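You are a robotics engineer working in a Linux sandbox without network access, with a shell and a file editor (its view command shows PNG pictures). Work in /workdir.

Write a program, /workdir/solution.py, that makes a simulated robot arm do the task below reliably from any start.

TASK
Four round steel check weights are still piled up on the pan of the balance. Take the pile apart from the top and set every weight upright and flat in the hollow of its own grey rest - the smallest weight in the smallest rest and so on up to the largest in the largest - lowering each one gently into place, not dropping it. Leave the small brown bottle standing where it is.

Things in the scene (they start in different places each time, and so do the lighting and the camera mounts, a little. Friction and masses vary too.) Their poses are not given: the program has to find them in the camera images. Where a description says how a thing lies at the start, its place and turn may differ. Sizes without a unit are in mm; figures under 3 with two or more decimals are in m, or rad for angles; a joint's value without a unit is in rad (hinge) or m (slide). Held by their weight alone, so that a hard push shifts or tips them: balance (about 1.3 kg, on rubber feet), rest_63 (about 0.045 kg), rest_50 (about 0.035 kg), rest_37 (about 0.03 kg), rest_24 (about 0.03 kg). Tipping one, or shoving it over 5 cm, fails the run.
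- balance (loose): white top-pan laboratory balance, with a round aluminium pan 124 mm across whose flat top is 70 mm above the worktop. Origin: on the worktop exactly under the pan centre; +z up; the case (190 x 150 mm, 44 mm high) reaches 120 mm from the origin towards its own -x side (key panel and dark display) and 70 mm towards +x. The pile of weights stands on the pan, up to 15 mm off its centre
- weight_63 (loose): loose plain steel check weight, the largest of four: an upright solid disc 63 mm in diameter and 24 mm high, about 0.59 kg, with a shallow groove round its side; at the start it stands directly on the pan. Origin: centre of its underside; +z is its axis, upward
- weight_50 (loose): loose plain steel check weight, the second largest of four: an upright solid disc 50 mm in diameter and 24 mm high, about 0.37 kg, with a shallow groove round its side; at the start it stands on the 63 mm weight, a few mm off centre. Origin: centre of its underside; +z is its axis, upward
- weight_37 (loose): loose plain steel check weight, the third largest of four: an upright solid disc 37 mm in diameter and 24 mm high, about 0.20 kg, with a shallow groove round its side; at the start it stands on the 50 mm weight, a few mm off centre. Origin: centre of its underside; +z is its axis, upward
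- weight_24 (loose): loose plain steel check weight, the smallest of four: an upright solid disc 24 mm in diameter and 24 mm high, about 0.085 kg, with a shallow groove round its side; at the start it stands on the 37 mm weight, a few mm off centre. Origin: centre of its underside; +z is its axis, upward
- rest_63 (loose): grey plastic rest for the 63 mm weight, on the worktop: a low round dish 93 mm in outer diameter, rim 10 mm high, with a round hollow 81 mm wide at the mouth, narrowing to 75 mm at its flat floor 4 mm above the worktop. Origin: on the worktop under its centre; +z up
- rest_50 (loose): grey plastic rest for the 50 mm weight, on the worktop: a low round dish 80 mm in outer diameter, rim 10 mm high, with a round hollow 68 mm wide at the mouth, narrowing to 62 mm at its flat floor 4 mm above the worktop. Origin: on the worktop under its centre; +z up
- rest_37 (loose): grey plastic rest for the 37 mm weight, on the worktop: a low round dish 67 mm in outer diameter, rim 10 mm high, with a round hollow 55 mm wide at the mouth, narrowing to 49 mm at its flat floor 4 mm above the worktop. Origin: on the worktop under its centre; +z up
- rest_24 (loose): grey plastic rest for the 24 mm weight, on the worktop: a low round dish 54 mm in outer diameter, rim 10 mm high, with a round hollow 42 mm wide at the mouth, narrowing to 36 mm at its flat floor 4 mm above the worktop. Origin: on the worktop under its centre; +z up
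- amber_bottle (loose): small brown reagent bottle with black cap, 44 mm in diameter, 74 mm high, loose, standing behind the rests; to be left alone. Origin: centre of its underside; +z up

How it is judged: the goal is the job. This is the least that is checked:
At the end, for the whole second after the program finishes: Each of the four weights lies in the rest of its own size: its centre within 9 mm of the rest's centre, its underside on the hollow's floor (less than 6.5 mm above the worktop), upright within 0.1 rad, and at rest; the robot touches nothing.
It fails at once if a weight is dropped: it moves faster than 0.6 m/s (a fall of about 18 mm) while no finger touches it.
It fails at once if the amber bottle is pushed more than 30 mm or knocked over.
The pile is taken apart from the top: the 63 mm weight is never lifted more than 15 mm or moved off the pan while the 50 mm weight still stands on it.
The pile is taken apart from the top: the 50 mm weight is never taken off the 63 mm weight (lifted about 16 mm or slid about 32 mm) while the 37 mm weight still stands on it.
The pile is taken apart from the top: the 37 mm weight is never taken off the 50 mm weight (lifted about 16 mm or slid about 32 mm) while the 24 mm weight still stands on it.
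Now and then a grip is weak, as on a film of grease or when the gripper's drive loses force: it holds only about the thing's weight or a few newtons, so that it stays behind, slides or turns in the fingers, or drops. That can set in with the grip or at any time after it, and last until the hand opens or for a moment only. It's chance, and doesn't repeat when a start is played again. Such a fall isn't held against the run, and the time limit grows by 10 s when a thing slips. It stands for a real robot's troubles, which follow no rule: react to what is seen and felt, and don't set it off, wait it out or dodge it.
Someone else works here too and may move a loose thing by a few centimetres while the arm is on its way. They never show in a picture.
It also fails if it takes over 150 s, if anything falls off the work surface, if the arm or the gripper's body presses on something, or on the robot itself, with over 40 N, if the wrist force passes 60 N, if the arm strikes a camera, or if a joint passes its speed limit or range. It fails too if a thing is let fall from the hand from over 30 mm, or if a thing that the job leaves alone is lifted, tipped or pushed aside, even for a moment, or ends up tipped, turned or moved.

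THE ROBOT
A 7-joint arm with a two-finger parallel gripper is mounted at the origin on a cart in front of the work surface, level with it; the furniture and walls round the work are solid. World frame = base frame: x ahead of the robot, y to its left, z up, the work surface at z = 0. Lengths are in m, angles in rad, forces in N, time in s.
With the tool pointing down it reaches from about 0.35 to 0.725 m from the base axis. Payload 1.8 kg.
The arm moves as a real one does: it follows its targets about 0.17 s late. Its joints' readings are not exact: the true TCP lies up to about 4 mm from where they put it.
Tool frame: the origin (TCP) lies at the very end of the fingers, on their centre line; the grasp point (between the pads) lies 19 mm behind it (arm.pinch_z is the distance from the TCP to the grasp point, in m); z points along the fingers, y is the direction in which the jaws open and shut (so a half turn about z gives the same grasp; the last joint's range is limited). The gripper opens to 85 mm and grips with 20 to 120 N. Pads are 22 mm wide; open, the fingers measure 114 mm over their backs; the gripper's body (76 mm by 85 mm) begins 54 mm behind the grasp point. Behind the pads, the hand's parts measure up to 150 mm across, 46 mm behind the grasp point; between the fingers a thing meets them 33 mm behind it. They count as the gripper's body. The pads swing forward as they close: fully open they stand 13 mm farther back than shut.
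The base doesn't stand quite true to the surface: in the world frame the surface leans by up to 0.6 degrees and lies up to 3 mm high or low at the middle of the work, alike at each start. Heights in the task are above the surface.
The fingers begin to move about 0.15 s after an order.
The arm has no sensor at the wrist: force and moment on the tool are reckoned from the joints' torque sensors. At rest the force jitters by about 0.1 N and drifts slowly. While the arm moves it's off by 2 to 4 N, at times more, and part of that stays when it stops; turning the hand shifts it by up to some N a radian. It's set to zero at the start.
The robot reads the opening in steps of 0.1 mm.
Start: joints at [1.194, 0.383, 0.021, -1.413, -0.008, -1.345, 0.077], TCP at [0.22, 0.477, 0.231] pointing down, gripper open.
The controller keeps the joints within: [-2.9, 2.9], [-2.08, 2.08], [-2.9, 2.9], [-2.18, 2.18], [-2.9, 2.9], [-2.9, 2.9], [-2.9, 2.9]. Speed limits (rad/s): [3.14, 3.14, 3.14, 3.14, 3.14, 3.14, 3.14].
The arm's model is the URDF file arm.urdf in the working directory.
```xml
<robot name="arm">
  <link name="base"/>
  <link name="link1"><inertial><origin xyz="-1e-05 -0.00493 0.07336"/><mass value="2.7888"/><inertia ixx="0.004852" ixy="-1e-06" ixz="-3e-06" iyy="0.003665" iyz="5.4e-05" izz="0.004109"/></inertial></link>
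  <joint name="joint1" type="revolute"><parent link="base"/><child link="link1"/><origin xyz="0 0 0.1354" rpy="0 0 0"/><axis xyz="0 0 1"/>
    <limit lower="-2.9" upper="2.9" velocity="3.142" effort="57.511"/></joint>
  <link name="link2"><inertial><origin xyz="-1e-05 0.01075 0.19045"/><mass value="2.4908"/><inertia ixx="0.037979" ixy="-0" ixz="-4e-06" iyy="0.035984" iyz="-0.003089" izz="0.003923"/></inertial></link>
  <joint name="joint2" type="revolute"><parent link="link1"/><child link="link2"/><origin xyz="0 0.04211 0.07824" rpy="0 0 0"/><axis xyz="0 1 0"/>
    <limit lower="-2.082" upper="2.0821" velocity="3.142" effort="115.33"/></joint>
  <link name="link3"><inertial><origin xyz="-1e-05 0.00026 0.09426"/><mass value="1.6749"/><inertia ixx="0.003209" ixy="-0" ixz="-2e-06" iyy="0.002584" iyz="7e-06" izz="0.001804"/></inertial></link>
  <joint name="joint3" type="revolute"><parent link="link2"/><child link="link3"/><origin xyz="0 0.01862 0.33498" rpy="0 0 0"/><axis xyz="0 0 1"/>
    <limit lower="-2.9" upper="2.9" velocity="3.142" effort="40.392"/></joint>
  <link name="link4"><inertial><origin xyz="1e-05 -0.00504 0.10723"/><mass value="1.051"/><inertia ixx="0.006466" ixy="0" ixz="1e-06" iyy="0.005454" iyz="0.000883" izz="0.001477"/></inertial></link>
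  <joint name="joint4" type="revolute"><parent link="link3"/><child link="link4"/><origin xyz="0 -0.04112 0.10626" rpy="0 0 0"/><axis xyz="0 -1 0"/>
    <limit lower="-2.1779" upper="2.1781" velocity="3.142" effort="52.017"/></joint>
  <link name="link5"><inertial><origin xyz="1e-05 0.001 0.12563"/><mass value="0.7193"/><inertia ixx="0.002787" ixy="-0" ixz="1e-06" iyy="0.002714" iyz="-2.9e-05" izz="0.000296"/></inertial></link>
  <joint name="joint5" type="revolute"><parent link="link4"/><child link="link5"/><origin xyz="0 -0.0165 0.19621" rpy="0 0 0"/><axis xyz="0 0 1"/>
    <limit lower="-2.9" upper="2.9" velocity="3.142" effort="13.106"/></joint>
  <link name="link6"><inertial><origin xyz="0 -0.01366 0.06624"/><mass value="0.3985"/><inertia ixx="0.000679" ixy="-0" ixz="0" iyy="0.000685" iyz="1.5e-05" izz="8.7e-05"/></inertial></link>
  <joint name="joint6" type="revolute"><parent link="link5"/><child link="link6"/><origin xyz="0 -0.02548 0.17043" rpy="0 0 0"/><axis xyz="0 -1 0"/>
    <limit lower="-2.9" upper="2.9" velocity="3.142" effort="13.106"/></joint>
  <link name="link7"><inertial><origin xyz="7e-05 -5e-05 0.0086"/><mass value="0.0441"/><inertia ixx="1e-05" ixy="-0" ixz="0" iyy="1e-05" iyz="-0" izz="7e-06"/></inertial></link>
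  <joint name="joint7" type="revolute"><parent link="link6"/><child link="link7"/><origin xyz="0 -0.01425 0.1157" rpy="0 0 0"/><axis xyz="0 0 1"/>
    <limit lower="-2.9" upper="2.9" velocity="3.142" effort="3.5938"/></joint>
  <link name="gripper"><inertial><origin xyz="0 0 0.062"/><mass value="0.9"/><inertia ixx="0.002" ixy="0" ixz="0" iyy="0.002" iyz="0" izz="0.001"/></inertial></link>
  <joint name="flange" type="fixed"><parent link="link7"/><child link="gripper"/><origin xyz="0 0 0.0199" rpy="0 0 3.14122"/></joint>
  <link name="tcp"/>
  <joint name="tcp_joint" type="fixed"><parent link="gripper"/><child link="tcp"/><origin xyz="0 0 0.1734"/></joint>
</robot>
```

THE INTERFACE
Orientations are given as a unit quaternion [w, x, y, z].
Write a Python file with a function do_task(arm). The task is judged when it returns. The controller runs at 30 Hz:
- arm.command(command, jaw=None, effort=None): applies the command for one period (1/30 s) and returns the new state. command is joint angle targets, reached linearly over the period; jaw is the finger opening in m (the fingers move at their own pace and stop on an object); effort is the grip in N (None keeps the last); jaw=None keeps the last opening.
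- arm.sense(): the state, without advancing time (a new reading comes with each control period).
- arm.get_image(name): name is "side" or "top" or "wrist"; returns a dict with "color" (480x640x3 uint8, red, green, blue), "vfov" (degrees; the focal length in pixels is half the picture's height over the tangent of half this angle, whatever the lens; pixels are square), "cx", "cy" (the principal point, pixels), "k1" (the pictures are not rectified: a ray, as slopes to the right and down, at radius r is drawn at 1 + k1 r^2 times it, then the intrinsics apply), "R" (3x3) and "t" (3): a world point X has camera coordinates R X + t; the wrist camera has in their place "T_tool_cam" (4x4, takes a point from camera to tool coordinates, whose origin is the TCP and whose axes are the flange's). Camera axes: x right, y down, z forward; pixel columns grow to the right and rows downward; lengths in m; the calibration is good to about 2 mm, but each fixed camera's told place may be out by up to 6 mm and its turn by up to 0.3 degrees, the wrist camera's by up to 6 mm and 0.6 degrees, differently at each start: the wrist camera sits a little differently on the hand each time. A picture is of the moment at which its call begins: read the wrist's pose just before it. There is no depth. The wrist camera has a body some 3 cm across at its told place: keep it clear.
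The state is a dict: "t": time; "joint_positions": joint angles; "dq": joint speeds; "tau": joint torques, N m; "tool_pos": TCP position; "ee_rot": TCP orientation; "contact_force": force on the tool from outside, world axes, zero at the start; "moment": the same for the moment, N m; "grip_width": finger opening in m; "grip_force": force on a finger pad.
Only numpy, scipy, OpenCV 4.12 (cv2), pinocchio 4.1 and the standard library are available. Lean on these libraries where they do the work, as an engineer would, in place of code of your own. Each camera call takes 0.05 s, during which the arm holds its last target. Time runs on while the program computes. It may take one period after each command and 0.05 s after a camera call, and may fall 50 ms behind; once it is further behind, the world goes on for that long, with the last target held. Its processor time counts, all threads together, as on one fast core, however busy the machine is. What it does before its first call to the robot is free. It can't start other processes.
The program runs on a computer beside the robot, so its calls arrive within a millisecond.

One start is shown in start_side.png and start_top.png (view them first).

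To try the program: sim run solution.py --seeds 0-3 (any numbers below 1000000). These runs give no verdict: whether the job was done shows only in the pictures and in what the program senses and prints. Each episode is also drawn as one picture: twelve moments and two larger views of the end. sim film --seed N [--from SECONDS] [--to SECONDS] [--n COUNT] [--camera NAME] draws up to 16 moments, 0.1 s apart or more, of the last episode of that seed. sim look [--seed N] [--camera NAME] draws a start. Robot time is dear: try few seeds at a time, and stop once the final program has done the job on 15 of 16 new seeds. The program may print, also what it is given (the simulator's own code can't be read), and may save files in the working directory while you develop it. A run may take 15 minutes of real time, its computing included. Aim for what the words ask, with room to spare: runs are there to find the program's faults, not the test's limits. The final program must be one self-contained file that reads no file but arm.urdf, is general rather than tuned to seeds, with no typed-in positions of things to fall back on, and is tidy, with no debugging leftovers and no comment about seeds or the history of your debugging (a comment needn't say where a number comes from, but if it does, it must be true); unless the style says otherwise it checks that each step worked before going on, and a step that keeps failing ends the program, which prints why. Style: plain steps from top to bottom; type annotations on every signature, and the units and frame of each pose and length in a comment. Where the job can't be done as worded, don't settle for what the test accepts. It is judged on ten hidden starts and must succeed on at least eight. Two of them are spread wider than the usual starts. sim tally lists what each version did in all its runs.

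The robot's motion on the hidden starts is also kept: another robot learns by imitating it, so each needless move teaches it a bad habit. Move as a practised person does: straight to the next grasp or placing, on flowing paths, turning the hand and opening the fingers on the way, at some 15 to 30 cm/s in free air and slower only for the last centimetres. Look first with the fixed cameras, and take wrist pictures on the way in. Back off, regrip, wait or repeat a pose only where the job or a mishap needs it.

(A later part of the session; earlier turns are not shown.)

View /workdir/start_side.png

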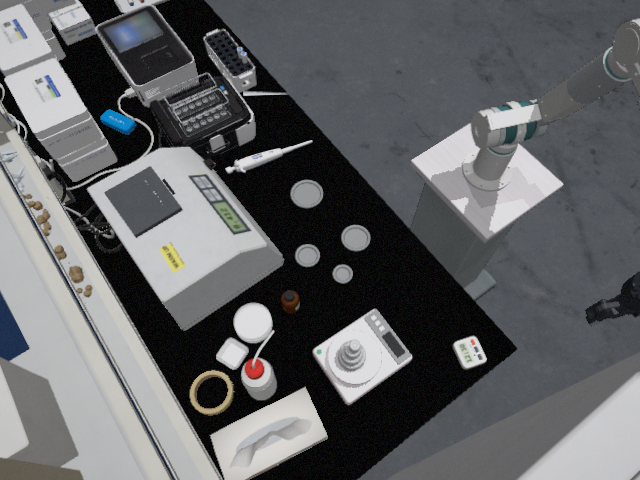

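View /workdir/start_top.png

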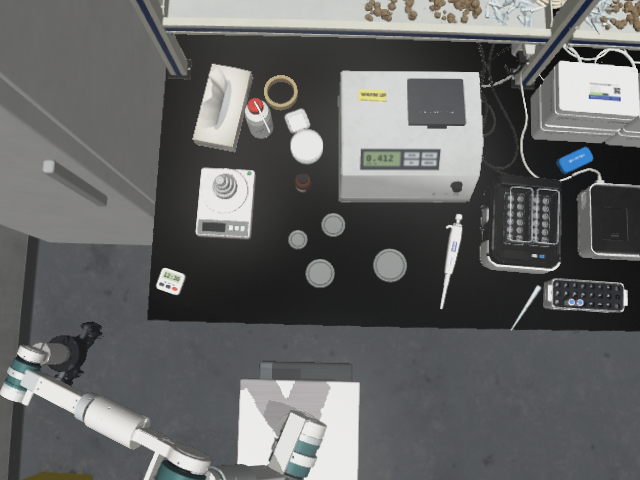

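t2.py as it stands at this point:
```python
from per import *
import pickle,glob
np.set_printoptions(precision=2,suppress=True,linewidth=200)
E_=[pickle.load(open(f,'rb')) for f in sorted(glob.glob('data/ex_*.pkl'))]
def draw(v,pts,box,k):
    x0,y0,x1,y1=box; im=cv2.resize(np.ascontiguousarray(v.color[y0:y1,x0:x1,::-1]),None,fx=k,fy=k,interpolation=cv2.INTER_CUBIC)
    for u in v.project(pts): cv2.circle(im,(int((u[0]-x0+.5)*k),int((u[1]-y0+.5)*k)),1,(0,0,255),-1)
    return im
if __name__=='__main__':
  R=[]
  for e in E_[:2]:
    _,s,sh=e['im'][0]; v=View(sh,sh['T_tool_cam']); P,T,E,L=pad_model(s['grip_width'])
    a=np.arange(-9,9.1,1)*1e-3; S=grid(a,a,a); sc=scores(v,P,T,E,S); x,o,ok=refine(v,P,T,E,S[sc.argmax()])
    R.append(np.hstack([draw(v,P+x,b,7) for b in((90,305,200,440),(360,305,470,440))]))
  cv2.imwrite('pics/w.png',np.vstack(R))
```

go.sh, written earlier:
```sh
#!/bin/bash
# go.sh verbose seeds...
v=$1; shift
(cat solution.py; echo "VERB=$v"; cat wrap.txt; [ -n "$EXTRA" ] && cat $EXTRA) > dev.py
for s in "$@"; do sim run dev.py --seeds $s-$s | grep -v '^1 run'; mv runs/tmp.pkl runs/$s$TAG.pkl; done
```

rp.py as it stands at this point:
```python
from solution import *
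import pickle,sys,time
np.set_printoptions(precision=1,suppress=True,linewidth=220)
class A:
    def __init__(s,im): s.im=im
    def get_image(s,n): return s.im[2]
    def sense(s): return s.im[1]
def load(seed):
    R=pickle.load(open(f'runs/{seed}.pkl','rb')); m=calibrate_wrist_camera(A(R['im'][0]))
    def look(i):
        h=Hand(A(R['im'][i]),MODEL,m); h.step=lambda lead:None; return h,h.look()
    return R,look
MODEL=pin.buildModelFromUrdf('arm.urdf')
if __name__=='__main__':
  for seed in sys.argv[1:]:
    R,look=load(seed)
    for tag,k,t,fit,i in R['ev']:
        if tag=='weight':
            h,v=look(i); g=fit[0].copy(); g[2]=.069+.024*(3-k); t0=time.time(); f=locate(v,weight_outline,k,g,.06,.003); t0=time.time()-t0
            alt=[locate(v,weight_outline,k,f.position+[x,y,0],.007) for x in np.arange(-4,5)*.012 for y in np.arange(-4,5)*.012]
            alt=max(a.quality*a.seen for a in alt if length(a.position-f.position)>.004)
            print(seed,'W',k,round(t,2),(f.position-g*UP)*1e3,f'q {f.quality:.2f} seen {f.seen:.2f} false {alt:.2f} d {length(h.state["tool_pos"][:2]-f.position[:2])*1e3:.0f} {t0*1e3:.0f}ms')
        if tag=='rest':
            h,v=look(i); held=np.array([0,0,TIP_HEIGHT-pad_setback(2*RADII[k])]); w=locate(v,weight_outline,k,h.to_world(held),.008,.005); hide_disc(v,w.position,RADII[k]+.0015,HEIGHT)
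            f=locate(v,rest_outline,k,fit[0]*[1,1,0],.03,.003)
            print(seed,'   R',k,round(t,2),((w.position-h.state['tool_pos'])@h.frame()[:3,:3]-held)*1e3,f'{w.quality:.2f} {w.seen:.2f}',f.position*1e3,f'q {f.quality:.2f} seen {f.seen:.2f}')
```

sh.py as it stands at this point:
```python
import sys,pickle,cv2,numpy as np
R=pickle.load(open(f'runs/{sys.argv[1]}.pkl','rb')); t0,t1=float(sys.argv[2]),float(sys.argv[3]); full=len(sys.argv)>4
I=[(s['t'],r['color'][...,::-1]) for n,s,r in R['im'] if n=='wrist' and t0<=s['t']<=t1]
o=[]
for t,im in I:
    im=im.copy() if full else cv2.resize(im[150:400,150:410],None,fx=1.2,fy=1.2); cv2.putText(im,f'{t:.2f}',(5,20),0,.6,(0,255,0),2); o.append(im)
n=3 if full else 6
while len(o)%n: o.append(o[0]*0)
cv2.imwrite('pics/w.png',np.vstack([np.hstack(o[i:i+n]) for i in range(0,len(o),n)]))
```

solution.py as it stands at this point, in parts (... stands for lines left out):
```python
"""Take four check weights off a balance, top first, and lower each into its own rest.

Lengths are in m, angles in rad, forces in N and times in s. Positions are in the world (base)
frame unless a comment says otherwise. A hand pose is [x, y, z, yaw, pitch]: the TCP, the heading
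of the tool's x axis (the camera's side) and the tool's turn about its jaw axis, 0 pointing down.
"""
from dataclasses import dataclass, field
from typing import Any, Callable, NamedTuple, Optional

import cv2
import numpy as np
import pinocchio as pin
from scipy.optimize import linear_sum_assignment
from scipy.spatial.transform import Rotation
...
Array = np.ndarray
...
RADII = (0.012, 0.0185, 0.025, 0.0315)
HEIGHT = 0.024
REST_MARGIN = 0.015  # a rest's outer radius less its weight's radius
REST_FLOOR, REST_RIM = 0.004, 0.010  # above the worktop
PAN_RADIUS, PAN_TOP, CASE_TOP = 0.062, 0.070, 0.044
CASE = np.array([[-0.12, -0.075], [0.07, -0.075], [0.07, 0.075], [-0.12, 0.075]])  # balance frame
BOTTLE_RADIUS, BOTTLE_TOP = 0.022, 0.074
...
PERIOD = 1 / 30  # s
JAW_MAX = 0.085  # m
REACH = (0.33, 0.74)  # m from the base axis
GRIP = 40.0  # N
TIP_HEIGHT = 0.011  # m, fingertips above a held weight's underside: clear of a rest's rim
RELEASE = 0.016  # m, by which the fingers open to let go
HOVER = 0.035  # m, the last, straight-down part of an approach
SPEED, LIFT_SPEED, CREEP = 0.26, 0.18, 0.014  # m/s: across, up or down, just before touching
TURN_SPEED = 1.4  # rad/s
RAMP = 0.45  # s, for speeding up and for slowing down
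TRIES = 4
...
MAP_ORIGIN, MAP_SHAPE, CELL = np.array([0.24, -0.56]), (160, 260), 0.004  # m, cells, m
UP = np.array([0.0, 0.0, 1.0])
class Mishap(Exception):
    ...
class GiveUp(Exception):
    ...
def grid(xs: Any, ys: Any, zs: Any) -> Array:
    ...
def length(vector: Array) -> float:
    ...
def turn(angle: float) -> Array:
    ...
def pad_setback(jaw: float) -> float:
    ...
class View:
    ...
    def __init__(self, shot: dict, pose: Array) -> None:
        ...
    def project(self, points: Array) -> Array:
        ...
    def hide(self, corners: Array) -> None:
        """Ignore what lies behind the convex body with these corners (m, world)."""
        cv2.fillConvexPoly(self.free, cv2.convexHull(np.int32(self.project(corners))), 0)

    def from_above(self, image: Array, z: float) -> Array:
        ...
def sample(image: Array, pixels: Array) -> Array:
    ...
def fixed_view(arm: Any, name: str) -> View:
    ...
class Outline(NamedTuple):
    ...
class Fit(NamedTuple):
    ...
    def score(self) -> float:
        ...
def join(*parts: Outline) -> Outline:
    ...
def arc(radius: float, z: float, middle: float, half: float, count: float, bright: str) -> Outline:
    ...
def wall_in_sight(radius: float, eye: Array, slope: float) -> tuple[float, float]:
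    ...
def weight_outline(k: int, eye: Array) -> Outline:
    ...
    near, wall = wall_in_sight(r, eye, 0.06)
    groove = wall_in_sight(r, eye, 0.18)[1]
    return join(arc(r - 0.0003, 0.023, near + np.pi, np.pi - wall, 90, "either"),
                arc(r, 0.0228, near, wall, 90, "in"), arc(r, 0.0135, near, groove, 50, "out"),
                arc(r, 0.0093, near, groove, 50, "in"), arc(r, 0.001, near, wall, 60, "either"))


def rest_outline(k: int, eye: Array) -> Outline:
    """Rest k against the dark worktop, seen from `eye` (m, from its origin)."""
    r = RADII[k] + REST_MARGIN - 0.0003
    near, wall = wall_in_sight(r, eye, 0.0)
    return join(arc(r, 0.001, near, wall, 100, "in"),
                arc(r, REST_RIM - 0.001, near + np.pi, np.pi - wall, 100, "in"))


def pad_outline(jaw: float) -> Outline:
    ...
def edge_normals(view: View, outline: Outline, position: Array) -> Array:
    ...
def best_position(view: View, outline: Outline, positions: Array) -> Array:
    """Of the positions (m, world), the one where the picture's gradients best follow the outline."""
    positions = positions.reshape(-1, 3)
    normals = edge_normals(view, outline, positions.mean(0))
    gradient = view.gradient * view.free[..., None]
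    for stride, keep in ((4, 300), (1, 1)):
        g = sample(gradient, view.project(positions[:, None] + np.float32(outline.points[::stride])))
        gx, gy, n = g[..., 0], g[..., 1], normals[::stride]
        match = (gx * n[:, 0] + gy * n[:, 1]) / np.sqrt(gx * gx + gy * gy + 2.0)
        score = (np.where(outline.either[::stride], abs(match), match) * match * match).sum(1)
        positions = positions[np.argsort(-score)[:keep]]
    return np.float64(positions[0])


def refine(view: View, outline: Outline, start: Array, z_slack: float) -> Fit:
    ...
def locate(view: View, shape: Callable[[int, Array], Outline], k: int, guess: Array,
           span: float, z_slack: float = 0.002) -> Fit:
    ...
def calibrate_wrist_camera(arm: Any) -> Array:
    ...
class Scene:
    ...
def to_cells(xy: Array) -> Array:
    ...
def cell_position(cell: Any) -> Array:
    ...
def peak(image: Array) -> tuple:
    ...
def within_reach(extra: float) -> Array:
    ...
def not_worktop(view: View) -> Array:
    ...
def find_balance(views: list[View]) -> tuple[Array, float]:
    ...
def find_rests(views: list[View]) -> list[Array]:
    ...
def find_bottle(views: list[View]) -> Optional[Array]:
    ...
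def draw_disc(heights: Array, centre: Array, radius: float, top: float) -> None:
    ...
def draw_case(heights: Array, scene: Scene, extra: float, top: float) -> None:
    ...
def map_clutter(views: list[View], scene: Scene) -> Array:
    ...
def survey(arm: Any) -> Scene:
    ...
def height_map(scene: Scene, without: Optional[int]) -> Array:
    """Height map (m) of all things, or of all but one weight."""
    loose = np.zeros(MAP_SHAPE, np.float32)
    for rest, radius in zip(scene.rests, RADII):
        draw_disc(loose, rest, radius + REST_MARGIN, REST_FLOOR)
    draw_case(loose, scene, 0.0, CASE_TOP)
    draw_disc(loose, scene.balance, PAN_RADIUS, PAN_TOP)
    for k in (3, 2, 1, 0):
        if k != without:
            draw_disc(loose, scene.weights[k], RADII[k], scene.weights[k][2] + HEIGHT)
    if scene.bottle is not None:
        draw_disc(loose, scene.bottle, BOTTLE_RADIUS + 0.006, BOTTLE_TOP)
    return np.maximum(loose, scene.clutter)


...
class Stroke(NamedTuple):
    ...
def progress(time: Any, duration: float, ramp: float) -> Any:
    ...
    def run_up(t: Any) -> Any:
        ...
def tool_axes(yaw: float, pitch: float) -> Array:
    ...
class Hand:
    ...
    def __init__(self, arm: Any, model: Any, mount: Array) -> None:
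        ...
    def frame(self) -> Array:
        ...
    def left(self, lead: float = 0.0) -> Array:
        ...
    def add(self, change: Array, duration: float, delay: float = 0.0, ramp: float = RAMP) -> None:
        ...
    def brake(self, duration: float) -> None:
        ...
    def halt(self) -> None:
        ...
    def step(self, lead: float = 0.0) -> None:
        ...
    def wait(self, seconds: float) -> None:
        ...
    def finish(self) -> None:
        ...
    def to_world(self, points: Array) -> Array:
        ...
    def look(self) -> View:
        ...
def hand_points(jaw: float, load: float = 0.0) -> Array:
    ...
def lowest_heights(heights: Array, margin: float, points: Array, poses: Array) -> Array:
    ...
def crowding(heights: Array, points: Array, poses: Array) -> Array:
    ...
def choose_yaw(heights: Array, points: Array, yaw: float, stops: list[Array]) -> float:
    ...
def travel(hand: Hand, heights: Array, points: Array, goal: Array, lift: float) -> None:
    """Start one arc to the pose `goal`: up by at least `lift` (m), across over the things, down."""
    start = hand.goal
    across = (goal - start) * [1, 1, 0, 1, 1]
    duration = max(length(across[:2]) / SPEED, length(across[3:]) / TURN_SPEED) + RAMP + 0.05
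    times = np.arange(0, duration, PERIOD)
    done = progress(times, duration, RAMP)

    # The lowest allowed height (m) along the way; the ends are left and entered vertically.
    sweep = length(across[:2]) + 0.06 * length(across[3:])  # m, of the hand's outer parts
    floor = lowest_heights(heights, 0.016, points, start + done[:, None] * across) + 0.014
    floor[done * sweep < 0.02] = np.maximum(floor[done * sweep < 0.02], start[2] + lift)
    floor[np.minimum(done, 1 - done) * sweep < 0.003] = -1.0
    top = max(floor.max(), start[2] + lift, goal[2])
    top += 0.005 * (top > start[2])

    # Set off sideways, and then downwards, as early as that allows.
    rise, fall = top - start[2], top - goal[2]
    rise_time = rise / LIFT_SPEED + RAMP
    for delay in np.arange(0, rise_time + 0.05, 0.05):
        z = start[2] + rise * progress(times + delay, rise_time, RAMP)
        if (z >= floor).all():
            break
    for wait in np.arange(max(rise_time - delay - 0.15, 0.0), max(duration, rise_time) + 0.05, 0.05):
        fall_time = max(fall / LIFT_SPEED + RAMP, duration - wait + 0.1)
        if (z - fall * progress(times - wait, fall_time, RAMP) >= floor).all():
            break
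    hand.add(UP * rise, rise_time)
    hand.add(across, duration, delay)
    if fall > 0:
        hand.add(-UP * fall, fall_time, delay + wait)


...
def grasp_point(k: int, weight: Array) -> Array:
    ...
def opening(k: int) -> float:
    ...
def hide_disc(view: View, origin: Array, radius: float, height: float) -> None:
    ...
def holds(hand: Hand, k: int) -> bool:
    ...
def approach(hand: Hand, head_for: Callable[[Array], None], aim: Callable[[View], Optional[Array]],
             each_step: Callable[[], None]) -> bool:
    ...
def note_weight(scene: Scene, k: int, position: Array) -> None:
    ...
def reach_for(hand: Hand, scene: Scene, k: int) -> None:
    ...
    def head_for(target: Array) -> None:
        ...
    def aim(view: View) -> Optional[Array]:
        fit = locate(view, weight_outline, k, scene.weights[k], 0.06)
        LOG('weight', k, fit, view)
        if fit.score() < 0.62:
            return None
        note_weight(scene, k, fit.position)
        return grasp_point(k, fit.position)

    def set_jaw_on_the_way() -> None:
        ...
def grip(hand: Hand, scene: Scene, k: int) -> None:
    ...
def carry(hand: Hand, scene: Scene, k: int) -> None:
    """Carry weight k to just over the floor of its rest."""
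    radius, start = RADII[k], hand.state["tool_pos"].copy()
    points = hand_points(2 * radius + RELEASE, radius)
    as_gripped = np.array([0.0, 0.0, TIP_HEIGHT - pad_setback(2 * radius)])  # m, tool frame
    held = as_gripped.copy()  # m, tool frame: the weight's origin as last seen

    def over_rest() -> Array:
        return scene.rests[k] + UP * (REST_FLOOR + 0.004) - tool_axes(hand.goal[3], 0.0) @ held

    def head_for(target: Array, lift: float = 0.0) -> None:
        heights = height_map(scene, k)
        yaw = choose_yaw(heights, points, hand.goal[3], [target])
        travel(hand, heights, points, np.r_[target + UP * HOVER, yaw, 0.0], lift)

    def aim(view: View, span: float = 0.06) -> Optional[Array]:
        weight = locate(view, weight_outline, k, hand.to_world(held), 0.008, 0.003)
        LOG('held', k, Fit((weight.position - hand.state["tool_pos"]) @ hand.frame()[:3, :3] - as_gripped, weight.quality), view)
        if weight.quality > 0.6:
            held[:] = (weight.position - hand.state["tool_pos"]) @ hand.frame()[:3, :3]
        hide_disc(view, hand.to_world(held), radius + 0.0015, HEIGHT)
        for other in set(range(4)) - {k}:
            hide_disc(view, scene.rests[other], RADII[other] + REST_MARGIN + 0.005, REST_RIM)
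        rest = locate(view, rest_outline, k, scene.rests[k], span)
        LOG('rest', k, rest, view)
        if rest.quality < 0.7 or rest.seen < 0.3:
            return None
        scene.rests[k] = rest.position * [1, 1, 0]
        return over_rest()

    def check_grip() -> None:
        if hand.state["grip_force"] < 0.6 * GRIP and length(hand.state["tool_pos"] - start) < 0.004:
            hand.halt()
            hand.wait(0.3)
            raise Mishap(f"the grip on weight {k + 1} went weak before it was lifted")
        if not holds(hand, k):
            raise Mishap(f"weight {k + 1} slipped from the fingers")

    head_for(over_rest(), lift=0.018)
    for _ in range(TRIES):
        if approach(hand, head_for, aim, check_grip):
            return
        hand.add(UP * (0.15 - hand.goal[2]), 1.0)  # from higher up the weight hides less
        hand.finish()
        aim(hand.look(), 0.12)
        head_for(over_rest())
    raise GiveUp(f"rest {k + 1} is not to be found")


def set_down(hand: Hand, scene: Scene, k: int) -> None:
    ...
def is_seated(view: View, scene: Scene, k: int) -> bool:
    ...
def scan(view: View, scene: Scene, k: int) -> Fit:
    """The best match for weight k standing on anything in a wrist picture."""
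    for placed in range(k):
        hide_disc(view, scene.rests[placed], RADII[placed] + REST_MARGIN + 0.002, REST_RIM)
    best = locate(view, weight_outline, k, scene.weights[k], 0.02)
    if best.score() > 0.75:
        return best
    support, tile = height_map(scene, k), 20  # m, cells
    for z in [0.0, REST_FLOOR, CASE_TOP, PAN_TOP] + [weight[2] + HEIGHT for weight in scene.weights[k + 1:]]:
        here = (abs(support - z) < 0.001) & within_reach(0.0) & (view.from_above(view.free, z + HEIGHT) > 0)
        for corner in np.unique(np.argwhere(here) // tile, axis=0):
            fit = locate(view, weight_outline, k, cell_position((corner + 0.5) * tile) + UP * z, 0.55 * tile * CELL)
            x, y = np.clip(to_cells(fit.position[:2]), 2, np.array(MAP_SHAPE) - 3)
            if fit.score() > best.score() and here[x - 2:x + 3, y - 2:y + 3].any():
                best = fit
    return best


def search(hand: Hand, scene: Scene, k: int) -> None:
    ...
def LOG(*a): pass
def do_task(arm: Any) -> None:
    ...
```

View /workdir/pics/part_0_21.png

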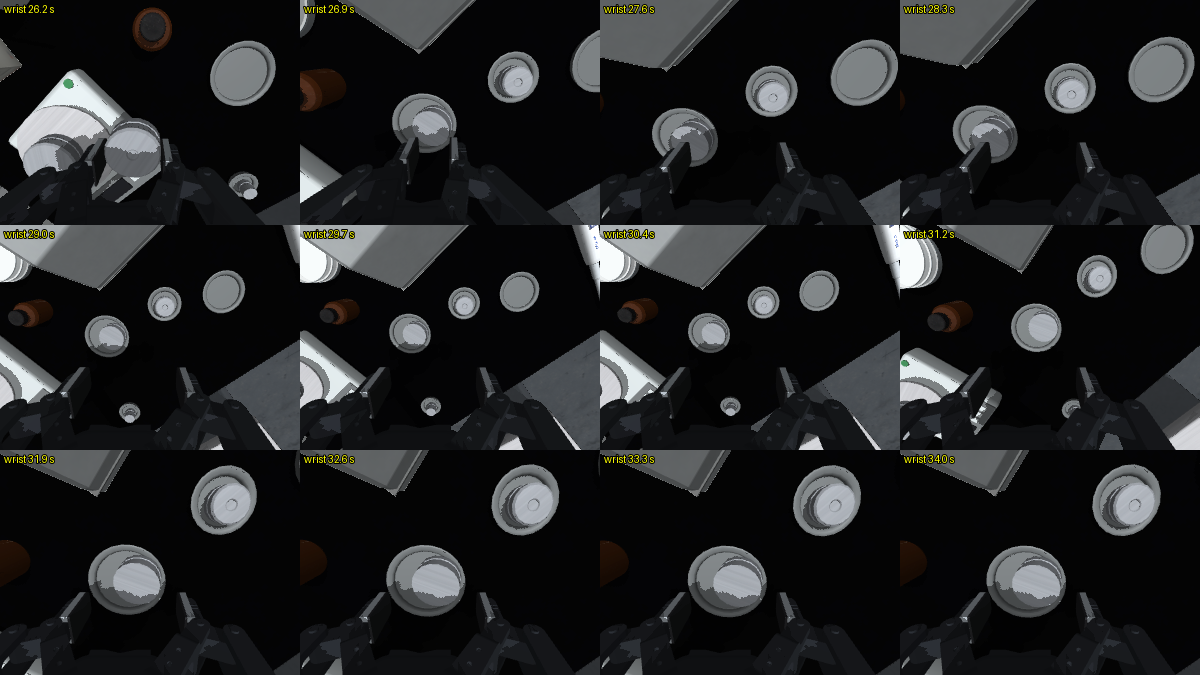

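```bash
cd /workdir; rm runs/21i.pkl; cat > t11.py <<'E'
from rp import *
def mark(v,pos):
    best=-9
    rings=np.array([arc(r,HEIGHT,0,np.pi,32,'in').points for r in (.0036,.0048,.006)])
    o=np.arange(-.0015,.0016,.0003); C=grid(o,o,[0]).reshape(-1,3)+pos
    g=np.log(sample(v.gray,v.project(C[:,None]+rings.reshape(-1,3)))+10).reshape(len(C),3,-1)
    d=np.minimum(g[:,0],g[:,2])-g[:,1]
    return np.percentile(d,40,axis=1).max()*100
pos={k:[] for k in range(4)};neg=[]
for seed in (22,20,21,23,24,25,5,10,11,1,0):
    R,look=load(seed)
    for k in range(4):
      for e in [e for e in R['ev'] if e[0]=='weight' and e[1]==k][-2:]:
        h,v=look(e[4]); f=locate(v,weight_outline,k,e[3][0],.02); pos[k].append(mark(v,f.position))
        if k>1: neg+=[mark(v,f.position+d) for d in([.013,0,0],[0,.013,0],[-.013,0,0],[0,-.013,0])]
for k in pos: print(k,np.sort(pos[k]))
print(np.sort(neg)[-20:])
E
python3 t11.py
```

```text
0 [-1.5  0.7  0.7  1.9  2.   2.   2.   2.   2.1  2.4  2.4  2.7  3.   3.5  3.6  4.3  4.5  4.9  6.8  7.4  8.   8.2]
1 [0.1 1.5 1.6 1.7 1.9 2.1 2.3 3.2 3.5 3.6 4.4 4.5 4.8 5.3 5.4 5.7 5.8 5.8 7.5 7.6 8.  8. ]
2 [-0.5  1.4  1.8  2.1  2.3  2.5  2.9  3.   3.3  3.5  4.3  4.8  5.1  5.2  5.2  5.3  6.1  6.5  7.   7.5  8.   8.3]
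3 [-0.5  0.6  1.   1.7  2.2  2.2  2.8  2.9  2.9  2.9  3.1  3.1  3.7  4.2  4.6  4.9  5.2  5.9  6.1  6.7  7.   7.4]
[-0.1 -0.1 -0.1 -0.1 -0.1 -0.1 -0.1 -0.1 -0.1 -0.1 -0.1 -0.1 -0.1 -0.1 -0.1 -0.1 -0.1 -0.1 -0.   0. ]
```

```bash
cd /workdir; python3 - <<'E'
s=open('solution.py').read()
def rep(a,b):
    global s
    assert s.count(a)==1,a
    s=s.replace(a,b)
rep('''        fall_time = max(fall / LIFT_SPEED + RAMP, duration - wait + 0.1)
''','')
rep("    rise_time = rise / LIFT_SPEED + RAMP\n","    rise_time, fall_time = rise / LIFT_SPEED + RAMP, fall / LIFT_SPEED + RAMP\n")
rep('''        draw_disc(loose, rest, radius + REST_MARGIN, REST_FLOOR)
''','''        draw_disc(loose, rest, radius + REST_MARGIN, REST_RIM)
        draw_disc(loose, rest, radius + 0.008, REST_FLOOR)
''')
rep("yaw = choose_yaw(heights, points, hand.goal[3], [target])\n        travel(hand, heights, points, np.r_[target + UP * HOVER, yaw, 0.0], lift)",
    "yaw = choose_yaw(heights, hand_points(2 * radius + RELEASE), hand.goal[3], [target])\n        travel(hand, heights, hand_points(2 * radius, radius), np.r_[target + UP * HOVER, yaw, 0.0], lift)")
rep("    points = hand_points(2 * radius + RELEASE, radius)\n","")
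rep('''        fit = locate(view, weight_outline, k, scene.weights[k], 0.06)
        LOG('weight', k, fit, view)
        if fit.score() < 0.62:''','''        fit = locate(view, weight_outline, k, scene.weights[k], 0.06)
        LOG('weight', k, fit, view)
        if fit.score() < (0.62 if scene.weights[k][2] > PAN_TOP + HEIGHT / 2 else 0.45):''')
rep("[0.0, REST_FLOOR, CASE_TOP, PAN_TOP]","[0.0, REST_FLOOR, REST_RIM, CASE_TOP, PAN_TOP]")
open('solution.py','w').write(s)
w=open('wrap.txt').read()
w=w.replace("    _p.dump(","    for n,st,r in _A.im: r['color']=cv2.imencode('.jpg',r['color'],[1,98])[1]\n    _p.dump(").replace("'touch')","'touch','glance')")
open('wrap.txt','w').write(w)
r=open('rp.py').read()
r=r.replace("'rb')); m=","'rb'))\n    for n,st,r in R['im']:\n        if r['color'].ndim<3: r['color']=cv2.imdecode(r['color'],1)\n    m=")
open('rp.py','w').write(r)
r=open('sh.py').read().replace("r['color'][...,::-1]","(r['color'] if r['color'].ndim==3 else cv2.imdecode(r['color'],1))[...,::-1]")
open('sh.py','w').write(r)
E
(cat inj.txt; echo "DROP=[.25,.2,.15,.1]") > i1.txt; EXTRA=i1.txt TAG=i ./go.sh 0 22; (cat inj.txt; echo "DROP=[.03,.05,.22,.02]") > i1.txt; EXTRA=i1.txt TAG=i ./go.sh 0 25;  (cat inj.txt; echo "DROP=[.15,.12,.06,.3]") > i1.txt; EXTRA=i1.txt TAG=i ./go.sh 0 23
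```

```text
seed 22: ran (16.43 s, 2.42 s of it while the program computed)
  peaks (forces smoothed over 0.04 s; joint_speed as a share of its limit): {'wrist_N': 2.29, 'joint_speed': 0.26}
  printed:
    inject 0 5.42 [ 0.548 -0.014  0.056]
    At 5.9 s weight 1 slipped from the fingers.
      6.46 scan 0 [458.1 -54.1  -0.5] 0.26 tcp [531. -59.  50.]
      8.68 scan 0 [534.3 -61.8   4.2] 0.48 tcp [532. -59. 222.]
     11.25 scan 0 [628.3 244.5 141.7] 0.55 tcp [617. 233. 222.]
     14.37 scan 0 [538.1 -60.7   4.3] 0.48 tcp [ 497. -164.  221.]
    Stopped: weight 1 is not to be found.
seed 22 drawn, picture: /workdir/pics/film_29_22.png
seed 25: ran (25.22 s, 3.17 s of it while the program computed)
  peaks (forces smoothed over 0.04 s; joint_speed as a share of its limit): {'wrist_N': 7.43, 'joint_speed': 0.36}
  printed:
    inject 0 5.25 [0.647 0.144 0.166]
    At 5.7 s weight 1 slipped from the fingers.
      6.25 scan 0 [653.4 -21.8   1.2] 0.90 tcp [540.  34.  52.]
     11.89 placed 0 [0.9 0.1 2.5] 0.73 tcp [547.  33.  15.]
    inject 1 15.28 [0.657 0.117 0.169]
    At 15.7 s weight 2 slipped from the fingers.
     16.27 scan 1 [7.037e+02 3.210e+01 2.000e-01] 0.35 tcp [589. -58. 170.]
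     18.02 scan 1 [ 514.6 -270.     3.8] 0.49 tcp [590. -58. 223.]
     20.40 scan 1 [678.2 182.9 118.7] 0.60 tcp [674. 182. 221.]
     23.19 scan 1 [ 508.6 -261.7   10.3] 0.39 tcp [ 516. -113.  220.]
    Stopped: weight 2 is not to be found.
seed 25 drawn, picture: /workdir/pics/film_30_25.png
seed 23: ran (16.11 s, 2.76 s of it while the program computed)
  peaks (forces smoothed over 0.04 s; joint_speed as a share of its limit): {'wrist_N': 2.5, 'joint_speed': 0.21}; upsets: ['rest_63 was moved 27 mm at 5.3 s']
  printed:
    inject 0 4.89 [0.556 0.089 0.1  ]
    At 5.3 s weight 1 slipped from the fingers.
      5.89 scan 0 [555.5 -30.3   4. ] 0.47 tcp [520. -95.  55.]
      8.28 scan 0 [ 510.2 -121.5    4.1] 0.41 tcp [520. -94. 223.]
     10.97 scan 0 [590.6 251.2 142. ] 0.52 tcp [578. 231. 222.]
     14.04 scan 0 [ 518.2 -124.9    4.1] 0.42 tcp [ 506. -125.  222.]
    Stopped: weight 1 is not to be found.
seed 23 drawn, picture: /workdir/pics/film_31_23.png
```

```bash
cd /workdir; python3 sh.py 22i 5.9 15 f; cp pics/w.png pics/a.png; python3 sh.py 25i 16 24 f; cp pics/w.png pics/b.png; python3 sh.py 23i 5.4 15 f; python3 - <<'E'
import cv2,numpy as np
o=[]
for n in 'abw':
    i=cv2.imread(f'pics/{n}.png'); T=[i[r:r+480,c:c+640] for r in range(0,i.shape[0],480) for c in (0,640,1280)]; T=[t for t in T if t.any()][-4:]; o.append(np.hstack([T[0],T[1],T[3]]))
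cv2.imwrite('pics/w.png',np.vstack(o))
E
```

View /workdir/pics/w.png

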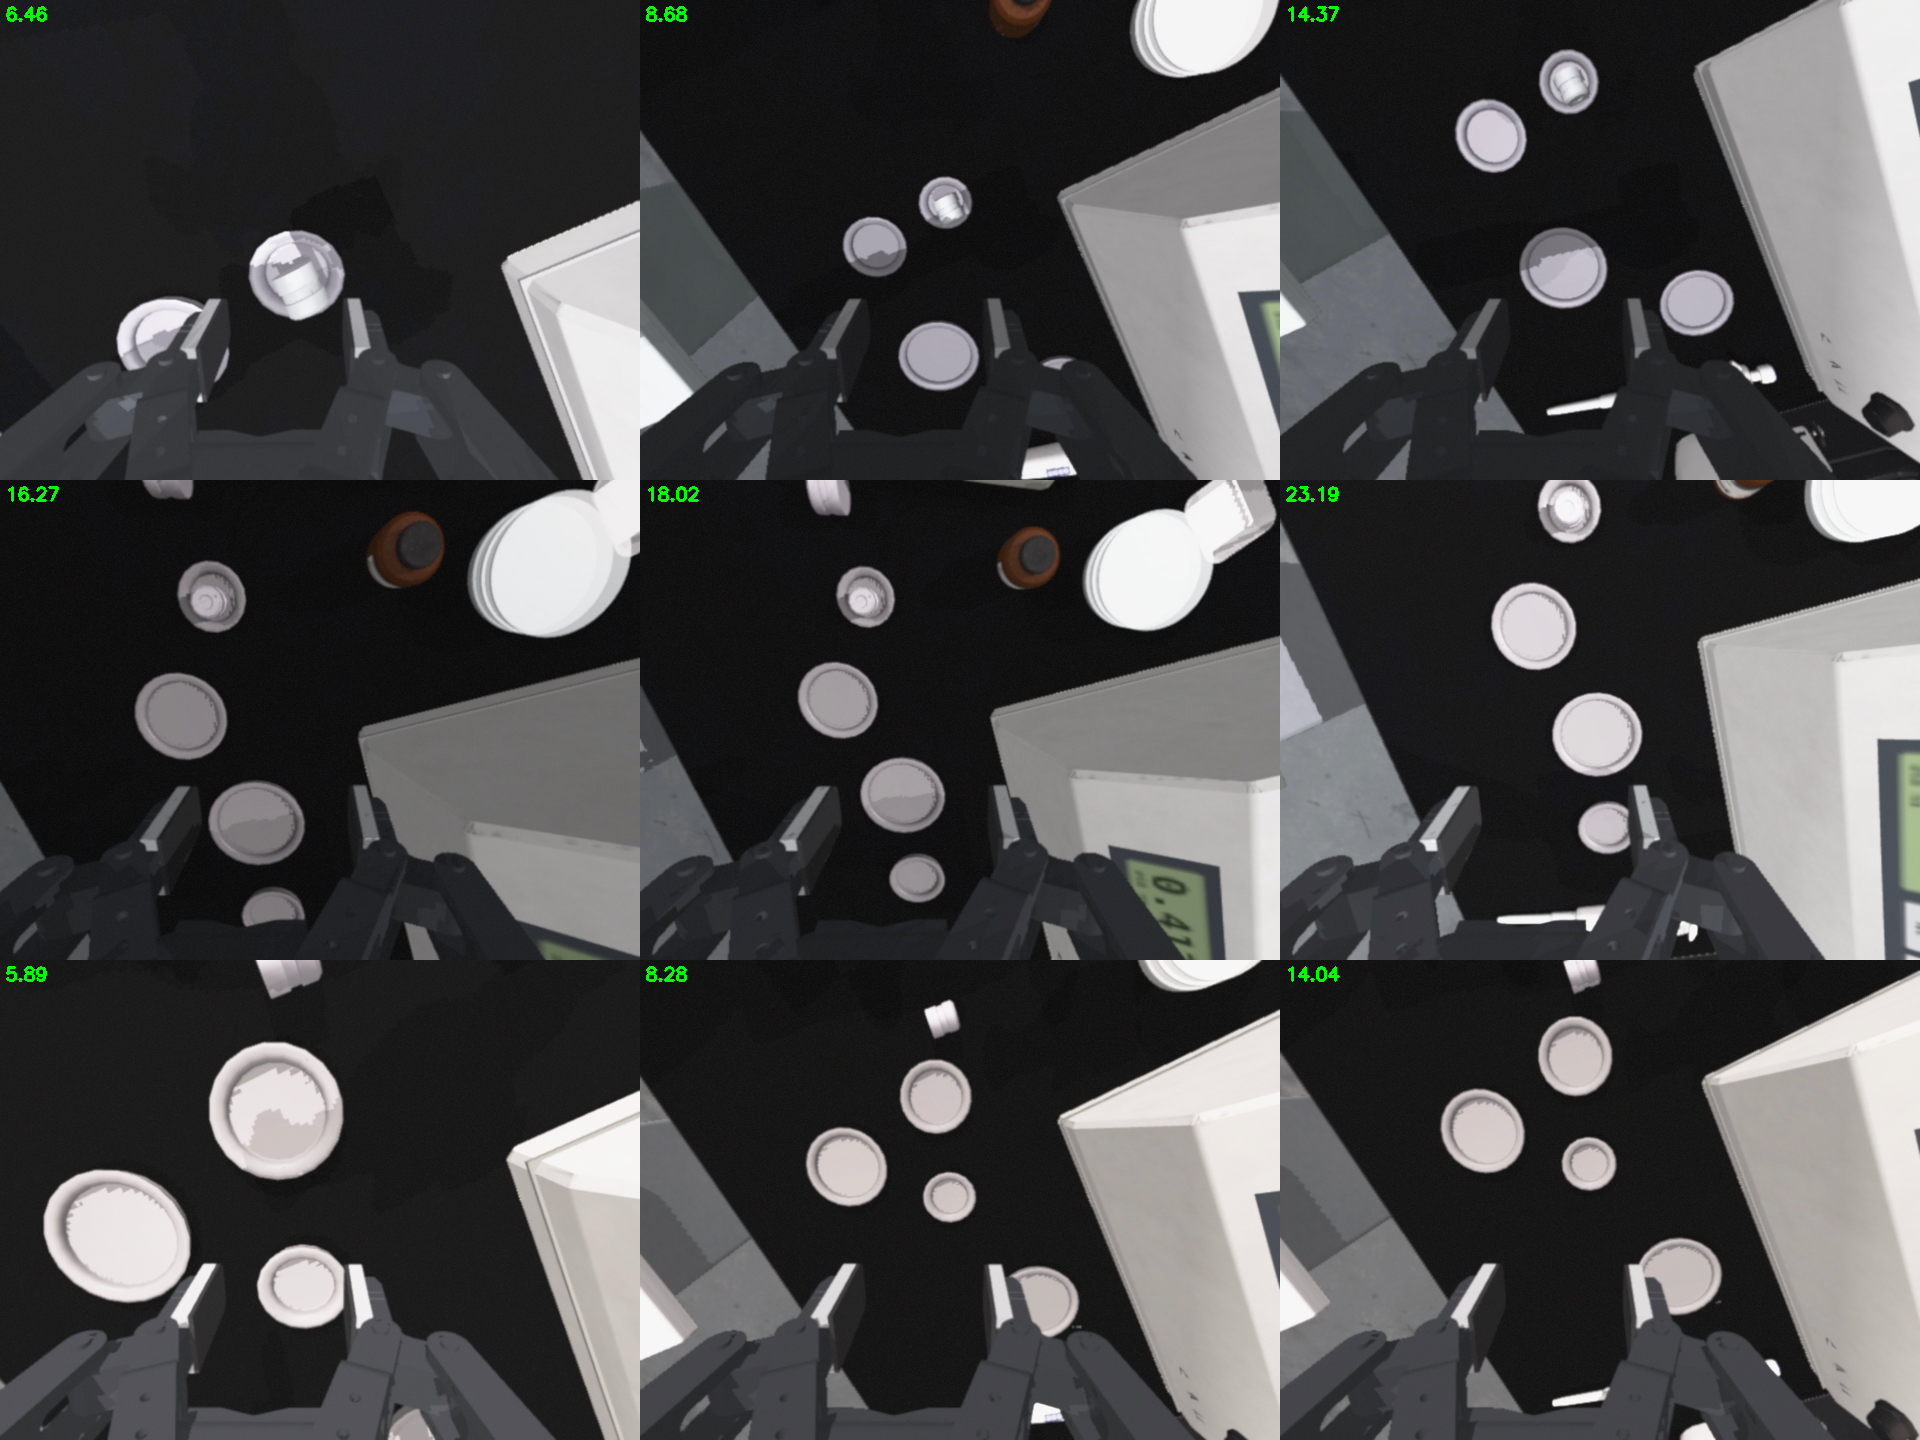

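```bash
cd /workdir; cp solution.py sol_v1.py; python3 - <<'E'
s=open('solution.py').read()
def rep(a,b):
    global s
    assert s.count(a)==1,a
    s=s.replace(a,b)
rep('''        cv2.fillConvexPoly(self.free, cv2.convexHull(np.int32(self.project(corners))), 0)
''','''        polygon = cv2.convexHull(np.int32(self.project(corners)))
        cv2.fillConvexPoly(self.free, polygon, 0)
        cv2.fillConvexPoly(self.gradient, polygon, (0, 0))
''')
rep("    gradient = view.gradient * view.free[..., None]\n","")
rep("g = sample(gradient, view","g = sample(view.gradient, view")
rep("((4, 300), (1, 1))","((4, 200), (1, 1))")
rep('''def rest_outline(''','''def lying_axes(heading: float) -> Array:
    """Weight-to-world rotation of a weight on its side, its axis along `heading` (rad)."""
    return Rotation.from_euler("ZY", [heading, np.pi / 2]).as_matrix()


def lying_outline(heading: float, k: int, eye: Array) -> Outline:
    """Weight k on its side with its axis along `heading` (rad), seen from `eye`. Points and `eye`
    are taken (m) from the point on which it lies."""
    r, axes, centre = RADII[k] - 0.0003, lying_axes(heading), UP * RADII[k]
    local_eye = (eye - centre) @ axes
    near, wall = wall_in_sight(r, local_eye, 0.0)
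    parts = []
    for side in (-1, 1):
        end = side * (HEIGHT / 2 - 0.0003)
        end_in_sight = side * local_eye[2] > HEIGHT / 2 + 0.15 * length(local_eye)
        parts.append(arc(r - 0.0005, end, near, np.pi if end_in_sight else wall - 0.3, 56, "either"))
        flank = r * np.array([np.cos(near + side * wall), np.sin(near + side * wall), 0.0])
        along = np.r_[np.linspace(-0.010, -0.003, 10), np.linspace(0.003, 0.010, 10)]
        parts.append(Outline(flank + along[:, None] * UP, np.tile(UP, (20, 1)), np.ones(20, bool)))
    local = join(*parts)
    return Outline(local.points @ axes.T + centre, local.tangents @ axes.T, local.either)


def rest_outline(''')
rep("from typing","from functools import partial\nfrom typing")
open('solution.py','w').write(s)
E
cat > t12.py <<'E'
from rp import *
from t2 import draw
o=[]
for seed,k,t,g in(('22i',0,6.46,(.533,-.058,.004)),('22i',0,8.68,(.533,-.058,.004)),('22i',0,14.37,(.533,-.058,.004)),('25i',1,20.4,(.58,.12,0)),('23i',0,8.28,(.56,.03,0)),('23i',0,10.97,(.56,.03,0))):
    R,look=load(seed); i=min((abs(st['t']-t),i) for i,(n,st,r) in enumerate(R['im']) if n=='wrist')[1]; h,v=look(i); t0=time.time()
    F=[(locate(v,partial(lying_outline,a),k,np.array(g),.044),a) for a in np.radians(np.arange(0,180,7.5))]; t0=time.time()-t0
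    f,a=max(F,key=lambda x:x[0].score()); print(seed,f.position*1e3,np.degrees(a),round(t0,2),[round(x[0].score(),2) for x in F])
    u=np.clip(v.project(f.position+UP*.012).astype(int),60,[580,420]); o.append(draw(v,lying_outline(a,k,v.eye-f.position).points+f.position,(u[0]-60,u[1]-60,u[0]+60,u[1]+60),4))
    F=[locate(v,partial(lying_outline,a),k,np.array([x,y,z]),.044) for a in np.radians(np.arange(0,180,15)) for x in(.45,.53,.61,.69) for y in np.arange(-.2,.3,.08) for z in (0,.044)]
    print('  false',sorted([(round(x.score(),2),tuple((x.position*1e3).round().tolist())) for x in F if length((x.position-f.position)[:2])>.03])[-3:])
cv2.imwrite('pics/w.png',np.vstack([np.hstack(o[:3]),np.hstack(o[3:])]))
E
python3 t12.py
```

View /workdir/pics/w.png

```text
22i [532.04 -54.63   3.6 ] 105.00000000000001 0.22 [0.35, 0.39, 0.24, 0.45, 0.42, 0.26, 0.4, 0.36, 0.33, 0.43, 0.47, 0.42, 0.39, 0.37, 0.54, 0.45, 0.21, 0.21, 0.26, 0.37, 0.35, 0.36, 0.37, 0.38]
  false [(0.38, (635.0, -87.0, 44.0)), (0.39, (638.0, -96.0, 44.0)), (0.42, (582.0, -38.0, -0.0))]
22i [537.18 -64.21   4.39] 0.0 0.13 [0.85, 0.7, 0.49, 0.49, 0.34, 0.31, 0.36, 0.38, 0.47, 0.27, 0.32, 0.64, 0.6, 0.51, 0.54, 0.49, 0.35, 0.45, 0.43, 0.5, 0.48, 0.44, 0.54, 0.51]
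  false [(0.47, (641.0, -97.0, 44.0)), (0.48, (647.0, -115.0, -0.0)), (0.49, (732.0, -169.0, 44.0))]
22i [530.44 -60.93   4.5 ] 7.499999999999999 0.13 [0.57, 0.6, 0.52, 0.37, 0.44, 0.36, 0.32, 0.46, 0.46, 0.36, 0.43, 0.51, 0.49, 0.6, 0.56, 0.39, 0.52, 0.26, 0.36, 0.42, 0.44, 0.48, 0.48, 0.52]
  false [(0.47, (638.0, -104.0, 44.0)), (0.47, (649.0, -104.0, 0.0)), (0.54, (430.0, -213.0, 0.0))]
25i [547.5  121.98  -0.18] 172.5 0.14 [0.34, 0.23, 0.26, 0.31, 0.18, 0.25, 0.36, 0.3, 0.29, 0.3, 0.27, 0.28, 0.35, 0.22, 0.17, 0.21, 0.32, 0.37, 0.29, 0.27, 0.34, 0.36, 0.5, 0.53]
  false [(0.6, (617.0, 259.0, 44.0)), (0.6, (685.0, 218.0, 44.0)), (0.61, (694.0, 215.0, 45.0))]
23i [575.1   20.07   0.89] 172.5 0.12 [0.87, 0.45, 0.35, 0.23, 0.29, 0.36, 0.46, 0.36, 0.32, 0.38, 0.56, 0.93, 0.7, 0.38, 0.3, 0.26, 0.25, 0.35, 0.48, 0.24, 0.3, 0.39, 0.55, 1.0]
  false [(0.46, (518.0, -117.0, 44.0)), (0.48, (519.0, -114.0, 44.0)), (0.55, (519.0, -112.0, 45.0))]
23i [582.91  46.9    0.  ] 172.5 0.11 [0.24, 0.11, 0.16, 0.23, 0.22, 0.12, 0.19, 0.22, 0.14, 0.14, 0.14, 0.23, 0.12, 0.11, 0.12, 0.11, 0.12, 0.14, 0.14, 0.11, 0.11, 0.18, 0.18, 0.26]
  false [(0.65, (578.0, 277.0, 44.0)), (0.67, (467.0, 205.0, 0.0)), (0.73, (459.0, 248.0, 0.0))]
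```

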